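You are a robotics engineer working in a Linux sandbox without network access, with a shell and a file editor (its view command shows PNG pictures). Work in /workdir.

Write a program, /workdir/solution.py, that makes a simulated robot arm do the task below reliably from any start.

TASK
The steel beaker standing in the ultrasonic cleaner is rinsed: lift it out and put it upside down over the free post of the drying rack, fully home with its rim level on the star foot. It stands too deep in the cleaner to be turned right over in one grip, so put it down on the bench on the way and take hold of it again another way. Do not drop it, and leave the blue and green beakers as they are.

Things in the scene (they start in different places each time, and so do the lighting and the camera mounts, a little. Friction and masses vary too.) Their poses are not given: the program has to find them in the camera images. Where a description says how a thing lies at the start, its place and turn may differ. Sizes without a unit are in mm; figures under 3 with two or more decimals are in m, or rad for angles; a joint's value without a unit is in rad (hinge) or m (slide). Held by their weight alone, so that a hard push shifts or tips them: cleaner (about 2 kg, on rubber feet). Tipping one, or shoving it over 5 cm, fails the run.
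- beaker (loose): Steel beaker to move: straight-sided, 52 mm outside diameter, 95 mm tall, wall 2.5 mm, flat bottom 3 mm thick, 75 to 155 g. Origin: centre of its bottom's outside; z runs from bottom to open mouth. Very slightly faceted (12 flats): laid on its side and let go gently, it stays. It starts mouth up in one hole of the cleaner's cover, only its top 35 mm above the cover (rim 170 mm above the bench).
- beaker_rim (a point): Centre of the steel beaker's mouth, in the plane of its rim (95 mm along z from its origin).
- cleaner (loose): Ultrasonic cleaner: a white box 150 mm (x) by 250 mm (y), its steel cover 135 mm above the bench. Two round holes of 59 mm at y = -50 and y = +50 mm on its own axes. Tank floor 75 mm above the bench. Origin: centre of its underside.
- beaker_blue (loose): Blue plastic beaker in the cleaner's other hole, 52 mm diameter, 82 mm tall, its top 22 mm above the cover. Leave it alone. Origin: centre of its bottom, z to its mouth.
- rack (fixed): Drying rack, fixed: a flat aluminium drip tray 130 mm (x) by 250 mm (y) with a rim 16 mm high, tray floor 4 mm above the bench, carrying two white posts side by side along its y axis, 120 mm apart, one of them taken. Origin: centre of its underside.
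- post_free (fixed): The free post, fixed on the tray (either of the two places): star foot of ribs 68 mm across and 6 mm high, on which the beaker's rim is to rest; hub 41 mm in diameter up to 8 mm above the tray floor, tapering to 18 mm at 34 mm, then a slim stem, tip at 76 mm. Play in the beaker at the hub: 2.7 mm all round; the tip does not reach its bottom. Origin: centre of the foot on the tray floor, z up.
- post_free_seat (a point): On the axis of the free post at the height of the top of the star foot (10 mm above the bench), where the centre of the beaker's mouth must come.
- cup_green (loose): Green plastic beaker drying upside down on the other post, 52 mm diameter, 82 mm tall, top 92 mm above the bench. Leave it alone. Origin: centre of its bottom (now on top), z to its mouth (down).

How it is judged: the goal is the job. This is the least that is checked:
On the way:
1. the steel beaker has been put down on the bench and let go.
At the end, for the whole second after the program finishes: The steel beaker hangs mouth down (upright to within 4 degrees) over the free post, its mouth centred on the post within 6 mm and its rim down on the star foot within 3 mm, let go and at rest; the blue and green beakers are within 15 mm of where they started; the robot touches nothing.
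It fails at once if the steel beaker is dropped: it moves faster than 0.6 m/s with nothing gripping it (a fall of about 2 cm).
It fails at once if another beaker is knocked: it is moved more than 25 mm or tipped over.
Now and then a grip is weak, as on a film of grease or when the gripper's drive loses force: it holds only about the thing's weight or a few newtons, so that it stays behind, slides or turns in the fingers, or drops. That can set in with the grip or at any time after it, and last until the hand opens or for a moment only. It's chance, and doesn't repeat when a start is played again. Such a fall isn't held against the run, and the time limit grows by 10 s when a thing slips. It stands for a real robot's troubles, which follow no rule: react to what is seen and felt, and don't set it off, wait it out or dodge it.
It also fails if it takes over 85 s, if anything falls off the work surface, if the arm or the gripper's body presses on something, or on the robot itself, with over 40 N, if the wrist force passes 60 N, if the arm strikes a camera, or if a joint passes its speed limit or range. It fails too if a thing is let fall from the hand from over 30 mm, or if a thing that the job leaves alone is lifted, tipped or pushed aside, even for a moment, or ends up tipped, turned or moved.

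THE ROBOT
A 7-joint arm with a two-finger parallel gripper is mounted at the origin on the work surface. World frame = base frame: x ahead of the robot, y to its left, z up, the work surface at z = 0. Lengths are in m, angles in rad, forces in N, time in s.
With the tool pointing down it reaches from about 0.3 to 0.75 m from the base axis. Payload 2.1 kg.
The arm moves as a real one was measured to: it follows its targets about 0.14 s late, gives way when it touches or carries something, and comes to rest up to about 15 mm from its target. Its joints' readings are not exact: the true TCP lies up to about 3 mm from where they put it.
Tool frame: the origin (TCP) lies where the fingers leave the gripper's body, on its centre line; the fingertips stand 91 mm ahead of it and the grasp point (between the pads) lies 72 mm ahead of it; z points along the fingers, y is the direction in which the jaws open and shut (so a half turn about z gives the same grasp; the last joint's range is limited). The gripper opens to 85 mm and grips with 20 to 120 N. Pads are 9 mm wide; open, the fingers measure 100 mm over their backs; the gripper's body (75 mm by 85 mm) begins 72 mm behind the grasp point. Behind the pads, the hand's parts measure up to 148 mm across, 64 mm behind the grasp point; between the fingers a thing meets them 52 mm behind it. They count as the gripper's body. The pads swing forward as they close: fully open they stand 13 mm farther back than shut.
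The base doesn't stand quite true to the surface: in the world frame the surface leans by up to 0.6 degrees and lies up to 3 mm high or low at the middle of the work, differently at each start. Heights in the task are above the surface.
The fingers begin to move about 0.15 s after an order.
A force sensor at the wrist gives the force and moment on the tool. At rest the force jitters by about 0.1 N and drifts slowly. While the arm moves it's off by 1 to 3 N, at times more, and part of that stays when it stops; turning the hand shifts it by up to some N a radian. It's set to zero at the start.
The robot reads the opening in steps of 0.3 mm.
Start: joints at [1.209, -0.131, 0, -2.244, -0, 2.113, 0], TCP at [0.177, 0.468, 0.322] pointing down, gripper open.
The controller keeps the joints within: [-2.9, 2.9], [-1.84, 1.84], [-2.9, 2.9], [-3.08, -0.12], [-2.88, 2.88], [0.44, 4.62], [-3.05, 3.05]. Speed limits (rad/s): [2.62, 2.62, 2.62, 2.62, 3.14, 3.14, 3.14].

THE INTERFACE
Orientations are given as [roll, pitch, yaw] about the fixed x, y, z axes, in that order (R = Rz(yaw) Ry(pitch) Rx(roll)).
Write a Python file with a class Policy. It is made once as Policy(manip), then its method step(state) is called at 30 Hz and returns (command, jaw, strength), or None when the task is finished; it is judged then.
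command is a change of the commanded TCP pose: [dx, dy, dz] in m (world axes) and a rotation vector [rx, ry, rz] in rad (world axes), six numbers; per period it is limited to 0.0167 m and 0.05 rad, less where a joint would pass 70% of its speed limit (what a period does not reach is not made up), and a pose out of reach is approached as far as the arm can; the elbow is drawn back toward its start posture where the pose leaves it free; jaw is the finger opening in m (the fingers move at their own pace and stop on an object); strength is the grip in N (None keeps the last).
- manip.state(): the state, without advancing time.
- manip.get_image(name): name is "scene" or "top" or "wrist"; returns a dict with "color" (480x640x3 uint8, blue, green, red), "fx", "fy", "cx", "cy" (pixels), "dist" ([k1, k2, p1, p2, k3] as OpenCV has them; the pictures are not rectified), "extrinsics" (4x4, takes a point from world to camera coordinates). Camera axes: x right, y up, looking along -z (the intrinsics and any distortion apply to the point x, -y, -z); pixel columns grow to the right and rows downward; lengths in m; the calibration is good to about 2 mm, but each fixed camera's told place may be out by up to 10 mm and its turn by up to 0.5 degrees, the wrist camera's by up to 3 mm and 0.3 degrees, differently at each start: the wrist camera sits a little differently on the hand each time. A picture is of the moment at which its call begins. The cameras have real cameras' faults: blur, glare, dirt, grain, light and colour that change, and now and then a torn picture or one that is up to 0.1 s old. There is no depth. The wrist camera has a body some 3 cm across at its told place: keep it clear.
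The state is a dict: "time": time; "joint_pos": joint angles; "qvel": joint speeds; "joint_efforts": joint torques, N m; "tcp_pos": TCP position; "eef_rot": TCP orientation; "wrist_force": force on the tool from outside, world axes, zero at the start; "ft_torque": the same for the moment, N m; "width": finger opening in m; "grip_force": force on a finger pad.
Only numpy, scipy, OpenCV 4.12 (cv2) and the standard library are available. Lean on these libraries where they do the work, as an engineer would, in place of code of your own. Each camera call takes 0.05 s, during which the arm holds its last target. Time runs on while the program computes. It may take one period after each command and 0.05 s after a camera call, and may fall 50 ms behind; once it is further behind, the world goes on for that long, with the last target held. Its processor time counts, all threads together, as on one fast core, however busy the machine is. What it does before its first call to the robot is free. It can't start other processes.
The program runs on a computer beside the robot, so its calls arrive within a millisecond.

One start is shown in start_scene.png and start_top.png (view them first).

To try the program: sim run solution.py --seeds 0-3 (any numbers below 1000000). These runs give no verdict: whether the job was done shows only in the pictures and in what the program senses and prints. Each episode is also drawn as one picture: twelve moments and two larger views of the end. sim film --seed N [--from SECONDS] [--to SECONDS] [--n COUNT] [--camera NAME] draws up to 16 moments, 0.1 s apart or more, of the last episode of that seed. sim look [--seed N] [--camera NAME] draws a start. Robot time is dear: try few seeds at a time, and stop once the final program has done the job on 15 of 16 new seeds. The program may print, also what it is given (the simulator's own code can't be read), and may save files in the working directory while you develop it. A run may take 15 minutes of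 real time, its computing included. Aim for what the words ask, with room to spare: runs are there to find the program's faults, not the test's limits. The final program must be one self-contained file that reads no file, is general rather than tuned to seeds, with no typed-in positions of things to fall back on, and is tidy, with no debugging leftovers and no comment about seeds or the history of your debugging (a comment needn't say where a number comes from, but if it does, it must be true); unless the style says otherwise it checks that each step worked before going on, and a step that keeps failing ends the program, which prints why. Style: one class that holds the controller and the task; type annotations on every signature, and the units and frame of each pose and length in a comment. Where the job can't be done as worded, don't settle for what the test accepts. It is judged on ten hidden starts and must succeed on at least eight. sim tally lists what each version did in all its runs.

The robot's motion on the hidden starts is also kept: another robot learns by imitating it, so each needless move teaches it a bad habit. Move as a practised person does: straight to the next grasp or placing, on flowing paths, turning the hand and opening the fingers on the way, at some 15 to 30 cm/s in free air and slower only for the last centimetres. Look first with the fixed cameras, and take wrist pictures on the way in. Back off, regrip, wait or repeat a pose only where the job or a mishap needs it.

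View /workdir/start_scene.png

View /workdir/start_top.png

```bash
cd /workdir; ls -la; sim --help; sim run --help; sim look --help; sim film --help; nproc; python3 -c "import cv2,scipy,numpy;print(cv2.__version__,scipy.__version__,numpy.__version__)"; python3 -V; pip list 2>/dev/null
```

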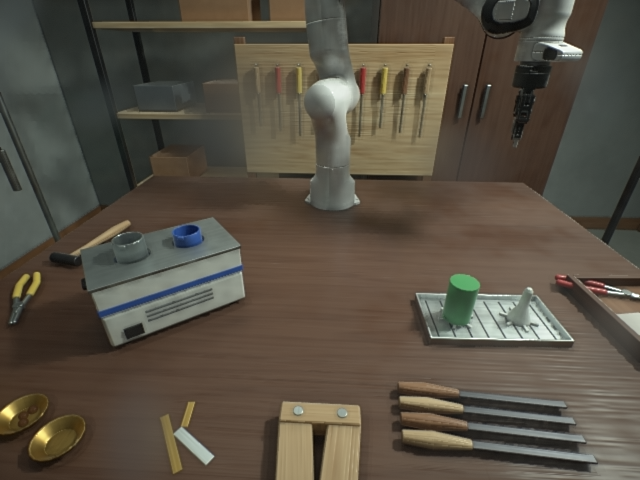

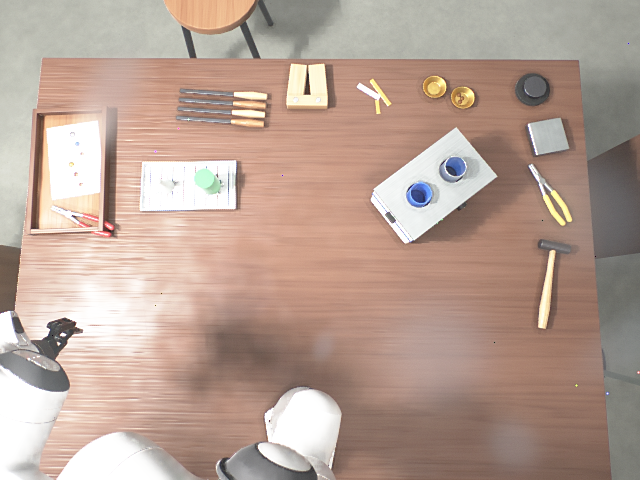

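```text
total 720
drwxr-xr-x  3 agent agent   4096 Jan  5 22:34 .
drwxr-xr-x 23 root  root    4096 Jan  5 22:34 ..
drwxr-xr-x  2 agent agent   4096 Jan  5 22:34 pics
-rw-r--r--  1 agent agent 326712 Jan  1  1970 start_scene.png
-rw-r--r--  1 agent agent 393628 Jan  1  1970 start_top.png
usage: sim [-h] {run,look,film,tally} ...

positional arguments:
  {run,look,film,tally}

options:
  -h, --help            show this help message and exit
usage: sim run [-h] [--seeds SEEDS] [--film] program

positional arguments:
  program

options:
  -h, --help     show this help message and exit
  --seeds SEEDS
  --film
usage: sim look [-h] [--seed SEED] [--camera CAMERA]

options:
  -h, --help       show this help message and exit
  --seed SEED
  --camera CAMERA
usage: sim film [-h] [--seed SEED] [--from START] [--to STOP] [--n N]
                [--camera CAMERA]

options:
  -h, --help       show this help message and exit
  --seed SEED
  --from START
  --to STOP
  --n N
  --camera CAMERA
4
4.12.0 1.16.1 2.3.5
Python 3.13.15
```

```bash
cd /workdir; for s in 0 1 2 3 4 5; do sim look --seed $s --camera top; sim look --seed $s --camera scene; done; sim look --seed 0 --camera wrist; ls -la pics; sim tally
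```

```text
picture: /workdir/pics/look_1.png
picture: /workdir/pics/look_2.png
picture: /workdir/pics/look_3.png
picture: /workdir/pics/look_4.png
picture: /workdir/pics/look_5.png
picture: /workdir/pics/look_6.png
picture: /workdir/pics/look_7.png
picture: /workdir/pics/look_8.png
picture: /workdir/pics/look_9.png
picture: /workdir/pics/look_10.png
picture: /workdir/pics/look_11.png
picture: /workdir/pics/look_12.png
picture: /workdir/pics/look_13.png
total 5728
drwxr-xr-x 2 agent agent   4096 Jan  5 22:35 .
drwxr-xr-x 3 agent agent   4096 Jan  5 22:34 ..
-rw-r--r-- 1 agent agent 389978 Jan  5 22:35 look_1.png
-rw-r--r-- 1 agent agent 335131 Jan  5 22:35 look_10.png
-rw-r--r-- 1 agent agent 375033 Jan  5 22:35 look_11.png
-rw-r--r-- 1 agent agent 591159 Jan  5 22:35 look_12.png
-rw-r--r-- 1 agent agent 566988 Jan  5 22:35 look_13.png
-rw-r--r-- 1 agent agent 586236 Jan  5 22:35 look_2.png
-rw-r--r-- 1 agent agent 411240 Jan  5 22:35 look_3.png
-rw-r--r-- 1 agent agent 326392 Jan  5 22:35 look_4.png
-rw-r--r-- 1 agent agent 665537 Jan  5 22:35 look_5.png
-rw-r--r-- 1 agent agent 341113 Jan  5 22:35 look_6.png
-rw-r--r-- 1 agent agent 490072 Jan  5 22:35 look_7.png
-rw-r--r-- 1 agent agent 343341 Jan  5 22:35 look_8.png
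-rw-r--r-- 1 agent agent 406653 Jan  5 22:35 look_9.png
no runs yet
```

```bash
cd /workdir; cat > mont.py <<'E'
import sys,cv2,numpy as np
out=sys.argv[1]; cols=int(sys.argv[2]); ims=[cv2.imread(f) for f in sys.argv[3:]]
while len(ims)%cols: ims.append(np.zeros_like(ims[0]))
cv2.imwrite(out,np.vstack([np.hstack(ims[i:i+cols]) for i in range(0,len(ims),cols)]))
E
python3 mont.py a.png 3 pics/look_{1,3,5,7,9,11}.png; python3 mont.py b.png 3 pics/look_{2,4,6,8,10,12}.png
```

View /workdir/a.png

View /workdir/b.png

View /workdir/pics/look_13.png

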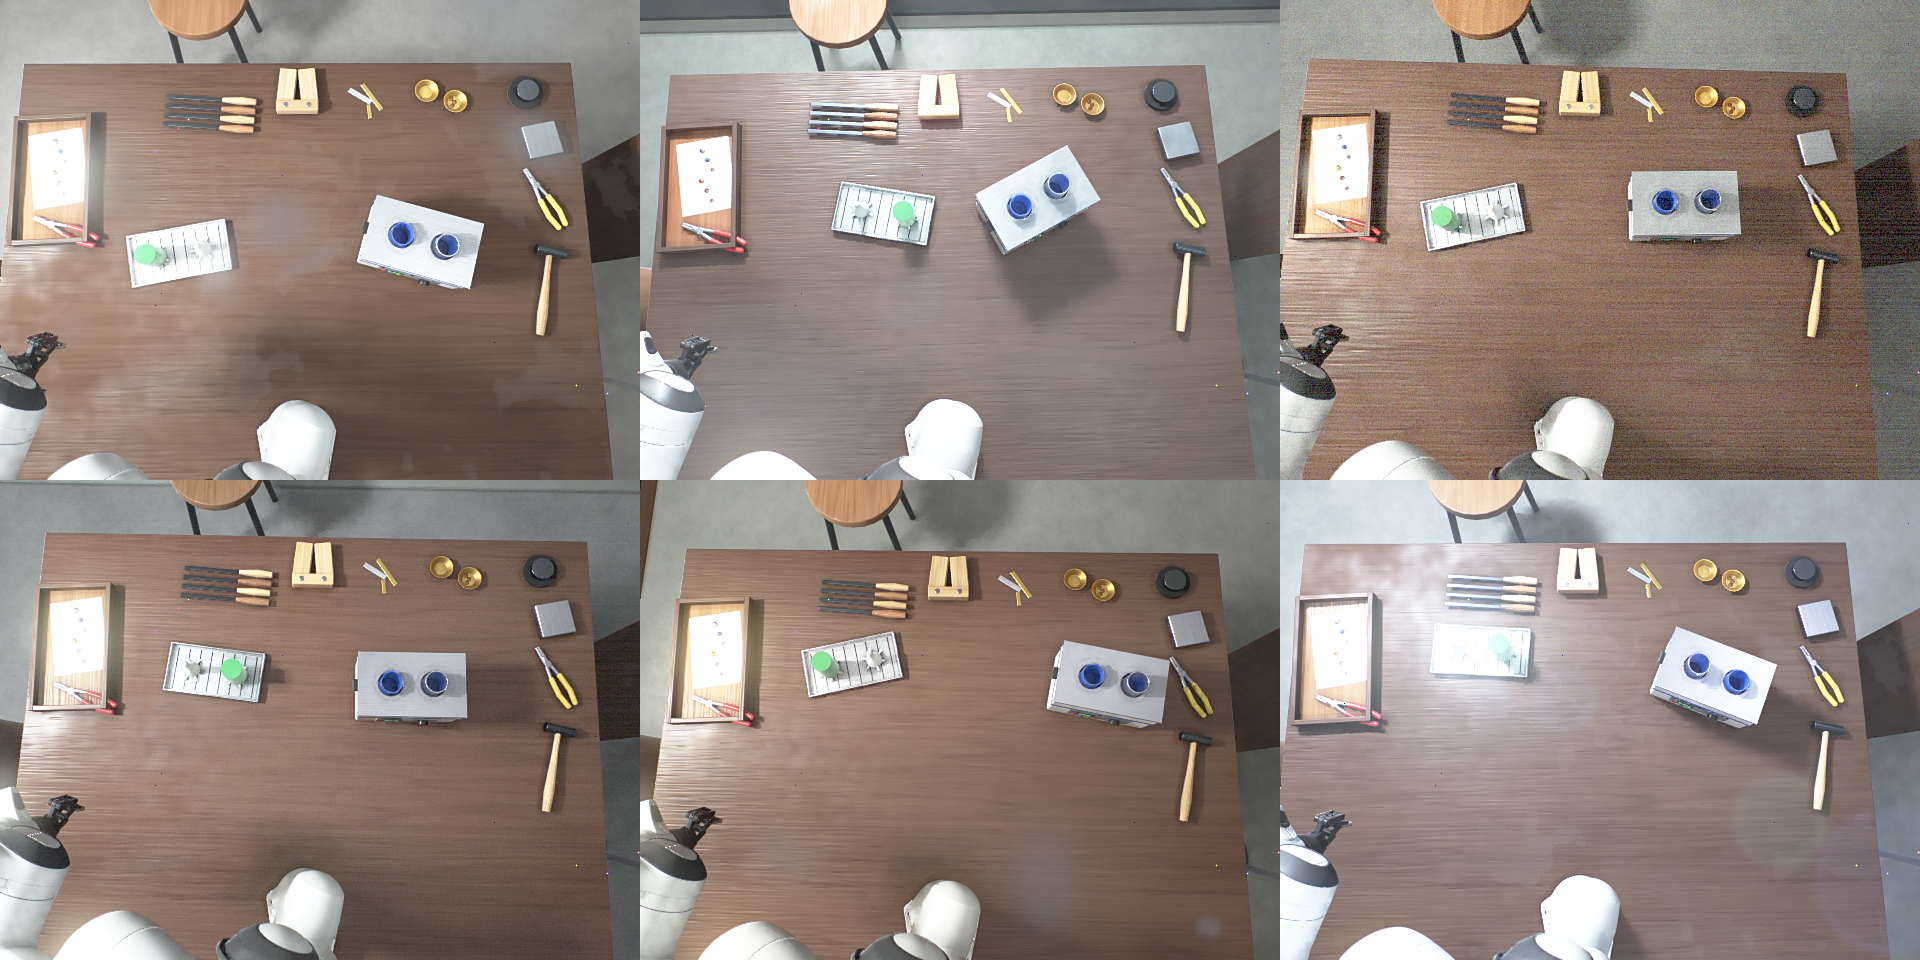

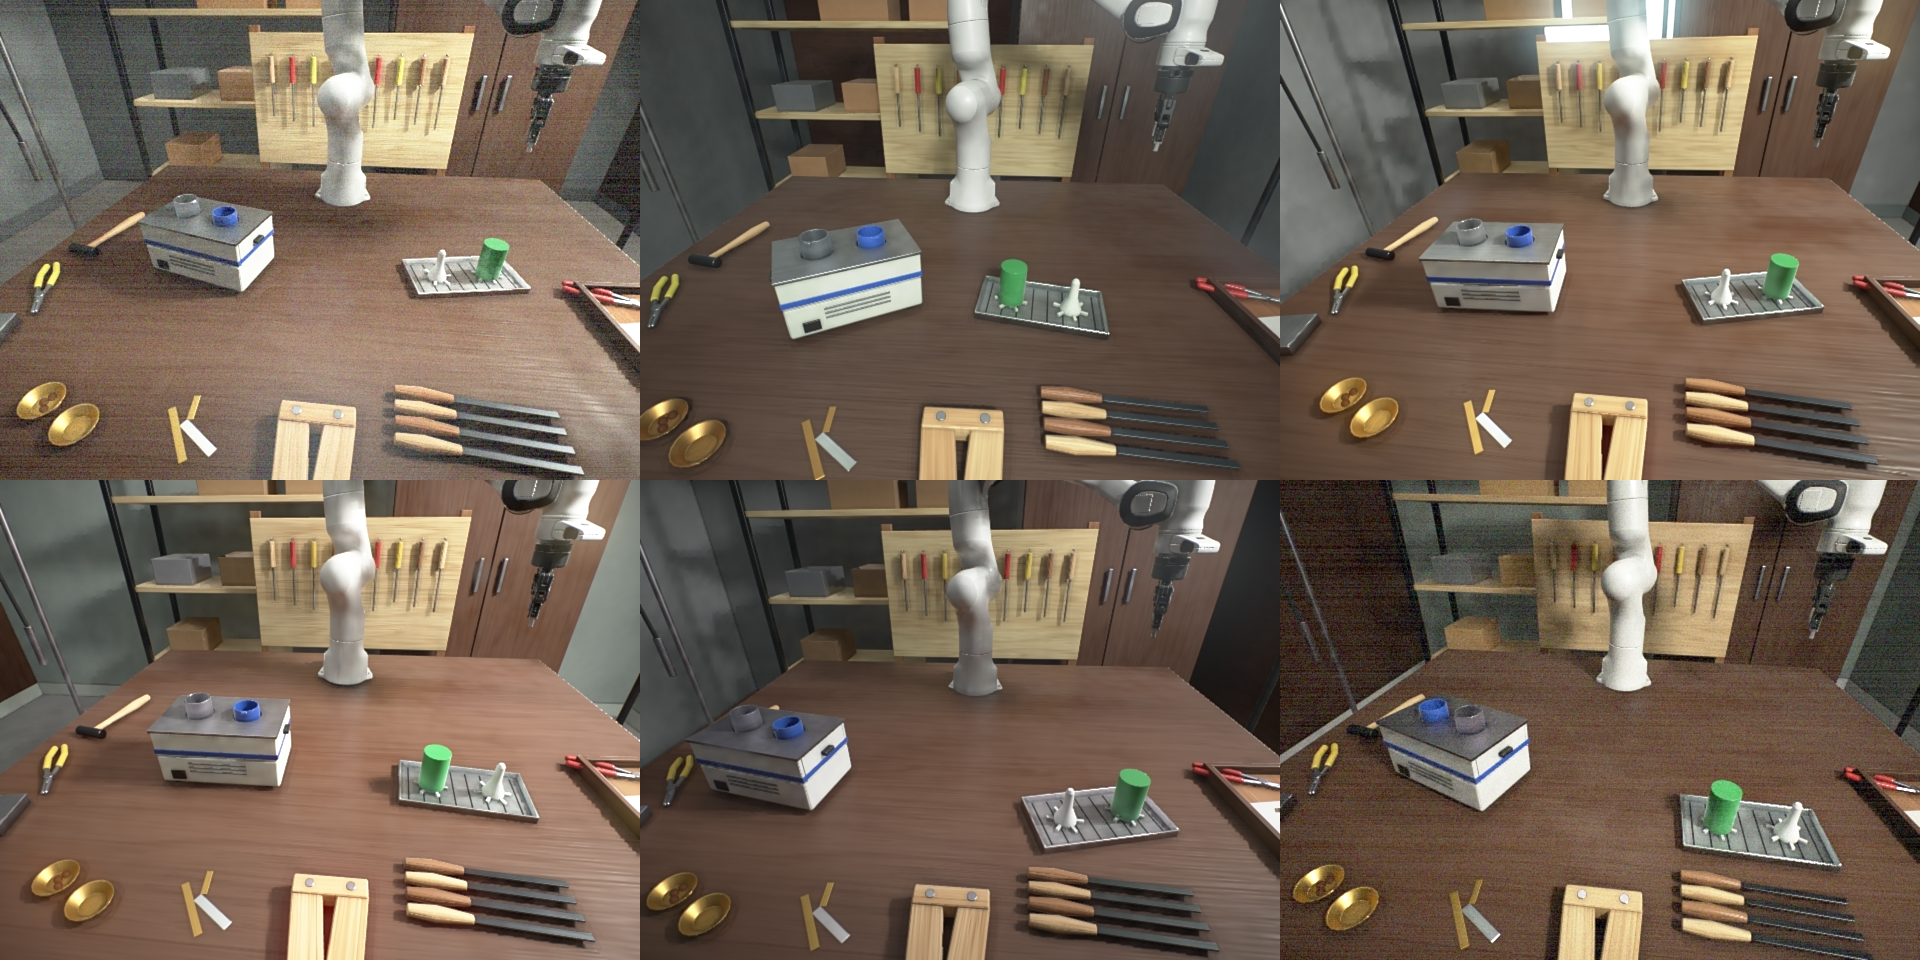

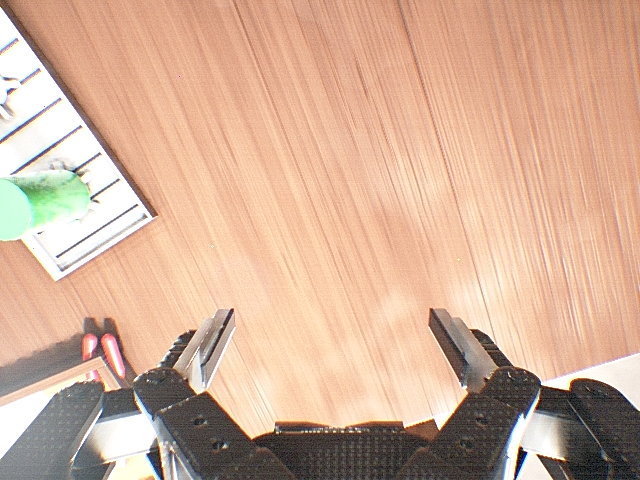

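```bash
cd /workdir; mkdir -p data; cat > probe.py <<'E'
import numpy as np, pickle, time, os
class Policy:
    def __init__(s, manip):
        s.m=manip
    def step(s, st):
        d={'state':st}
        for n in ('scene','top','wrist'):
            d[n]=[s.m.get_image(n) for _ in range(2)]
        k=len(os.listdir('/workdir/data'))
        tag='%08x'%(hash(d['top'][0]['extrinsics'].tobytes() if hasattr(d['top'][0]['extrinsics'],'tobytes') else str(d['top'][0]['extrinsics']))&0xffffffff)
        pickle.dump(d,open('/workdir/data/start_%s.pkl'%tag,'wb'))
        np.set_printoptions(precision=4,suppress=True)
        print(tag); print(st)
        for n in ('scene','top','wrist'):
            im=d[n][0]; print(n,{k:v for k,v in im.items() if k not in('color','extrinsics')}); print(np.linalg.inv(im['extrinsics']))
        return None
E
time sim run probe.py --seeds 0-1; ls data pics
```

```text
seed 0: ran (1.6 s)
  peaks (forces smoothed over 0.04 s; joint_speed as a share of its limit): {'wrist_N': 0.05, 'joint_speed': 0.0}
  printed:
    24d8dc39
    {'time': 0.0, 'joint_pos': array([ 1.209 , -0.1305, -0.001 , -2.2432,  0.    ,  2.1125,  0.    ]), 'qvel': array([-0.001 , -0.0005, -0.0011,  0.0001,  0.0006,  0.0013,  0.0003]), 'joint_efforts': array([  0.0485, -26.4514,  -0.0051,  23.1619,   0.679 ,   2.4037,
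            -0.0322]), 'tcp_pos': array([0.1775, 0.4676, 0.3218]), 'eef_rot': array([-3.1415,  0.0002,  1.208 ]), 'wrist_force': array([0., 0., 0.]), 'ft_torque': array([-0.0016, -0.0011, -0.0025]), 'grip_force': 0.0, 'width': 0.08526}
    scene {'fx': 349.21333333333337, 'fy': 349.21333333333337, 'cx': 317.3733333333333, 'cy': 245.17999999999998, 'dist': array([0., 0., 0., 0., 0.])}
    [[-0.1005 -0.5243  0.8456  1.1091]
     [ 0.9948 -0.0659  0.0773  0.021 ]
     [ 0.0152  0.849   0.5282  0.5073]
     [ 0.      0.      0.      1.    ]]
    top {'fx': 489.59, 'fy': 489.59, 'cx': 316.41, 'cy': 217.19, 'dist': array([0., 0., 0., 0., 0.])}
    [[-0.0101  0.9847 -0.1739  0.3054]
     [-0.9999 -0.0107 -0.0023 -0.0522]
     [-0.0041  0.1739  0.9848  1.2493]
     [ 0.      0.      0.      1.    ]]
    wrist {'fx': 392.17, 'fy': 391.62, 'cx': 323.92, 'cy': 243.78, 'dist': array([-0.0523,  0.0581, -0.0001,  0.0014, -0.0194])}
    [[-0.9349 -0.3427 -0.0926  0.1541]
     [ 0.355  -0.9017 -0.247   0.3964]
     [ 0.0012 -0.2637  0.9646  0.4033]
     [ 0.      0.      0.      1.    ]]
seed 1: ran (1.6 s)
  peaks (forces smoothed over 0.04 s; joint_speed as a share of its limit): {'wrist_N': 0.04, 'joint_speed': 0.0}
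  printed:
    efb7ec37
    {'time': 0.0, 'joint_pos': array([ 1.209 , -0.1305, -0.001 , -2.2432,  0.    ,  2.1125, -0.    ]), 'qvel': array([-0.0009, -0.0002,  0.001 ,  0.0006,  0.0008,  0.0006,  0.0006]), 'joint_efforts': array([ -0.0987, -26.2084,  -0.1697,  23.2391,   0.688 ,   2.4253,
            -0.0325]), 'tcp_pos': array([0.1775, 0.4676, 0.3218]), 'eef_rot': array([-3.1415,  0.0002,  1.208 ]), 'wrist_force': array([0., 0., 0.]), 'ft_torque': array([ 0.0024, -0.0056,  0.0016]), 'grip_force': 0.0, 'width': 0.08526}
    scene {'fx': 349.21333333333337, 'fy': 349.21333333333337, 'cx': 317.3733333333333, 'cy': 245.17999999999998, 'dist': array([0., 0., 0., 0., 0.])}
    [[-0.0531 -0.4885  0.871   1.1174]
     [ 0.9985 -0.0347  0.0414  0.0038]
     [ 0.01    0.8719  0.4896  0.4569]
     [ 0.      0.      0.      1.    ]]
    top {'fx': 489.59, 'fy': 489.59, 'cx': 316.41, 'cy': 217.19, 'dist': array([0., 0., 0., 0., 0.])}
    [[-0.0198  0.9844 -0.1746  0.2932]
     [-0.9998 -0.0206 -0.0028 -0.0325]
     [-0.0063  0.1745  0.9846  1.2661]
     [ 0.      0.      0.      1.    ]]
    wrist {'fx': 392.17, 'fy': 391.62, 'cx': 323.92, 'cy': 243.78, 'dist': array([-0.0523,  0.0581, -0.0001,  0.0014, -0.0194])}
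    [[-0.9349 -0.3427 -0.0926  0.1541]
     [ 0.355  -0.9017 -0.247   0.3964]
     [ 0.0012 -0.2637  0.9646  0.4033]
     [ 0.      0.      0.      1.    ]]
2 run
data:
start_24d8dc39.pkl
start_efb7ec37.pkl

pics:
look_1.png
look_10.png
look_11.png
look_12.png
look_13.png
look_2.png
look_3.png
look_4.png
look_5.png
look_6.png
look_7.png
look_8.png
look_9.png

real	0m3.798s
user	0m0.025s
sys	0m0.004s
```

```bash
cd /workdir; rm data/*; cat > probe.py <<'E'
import numpy as np, pickle, zlib
class Policy:
    def __init__(s, manip):
        s.m=manip
    def step(s, st):
        d={'state':st}
        for n in ('scene','top','wrist'):
            d[n]=[s.m.get_image(n) for _ in range(2)]
        tag='%08x'%zlib.crc32(np.array(d['top'][0]['extrinsics']).tobytes())
        pickle.dump(d,open('/workdir/data/start_%s.pkl'%tag,'wb'))
        print('TAG',tag)
        return None
E
sim run probe.py --seeds 0-19 > o.txt; python3 - <<'E'
import re,os
t=open('o.txt').read()
for s,tag in re.findall(r'seed (\d+):.*?TAG (\w+)',t,re.S): os.rename(f'data/start_{tag}.pkl',f'data/start_{s}.pkl')
import pickle,cv2,numpy as np
ims=[pickle.load(open(f'data/start_{s}.pkl','rb')) for s in range(20)]
T=[d['top'][0]['color'][100:330,80:560] for d in ims]
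cv2.imwrite('a.png',np.vstack([np.hstack(T[i:i+4]) for i in range(0,20,4)]))
T=[d['scene'][0]['color'][170:400,:] for d in ims]+[np.zeros((230,640,3),np.uint8)]
cv2.imwrite('b.png',np.vstack([np.hstack(T[i:i+3]) for i in range(0,21,3)]))
E
```

View /workdir/a.png

View /workdir/b.png

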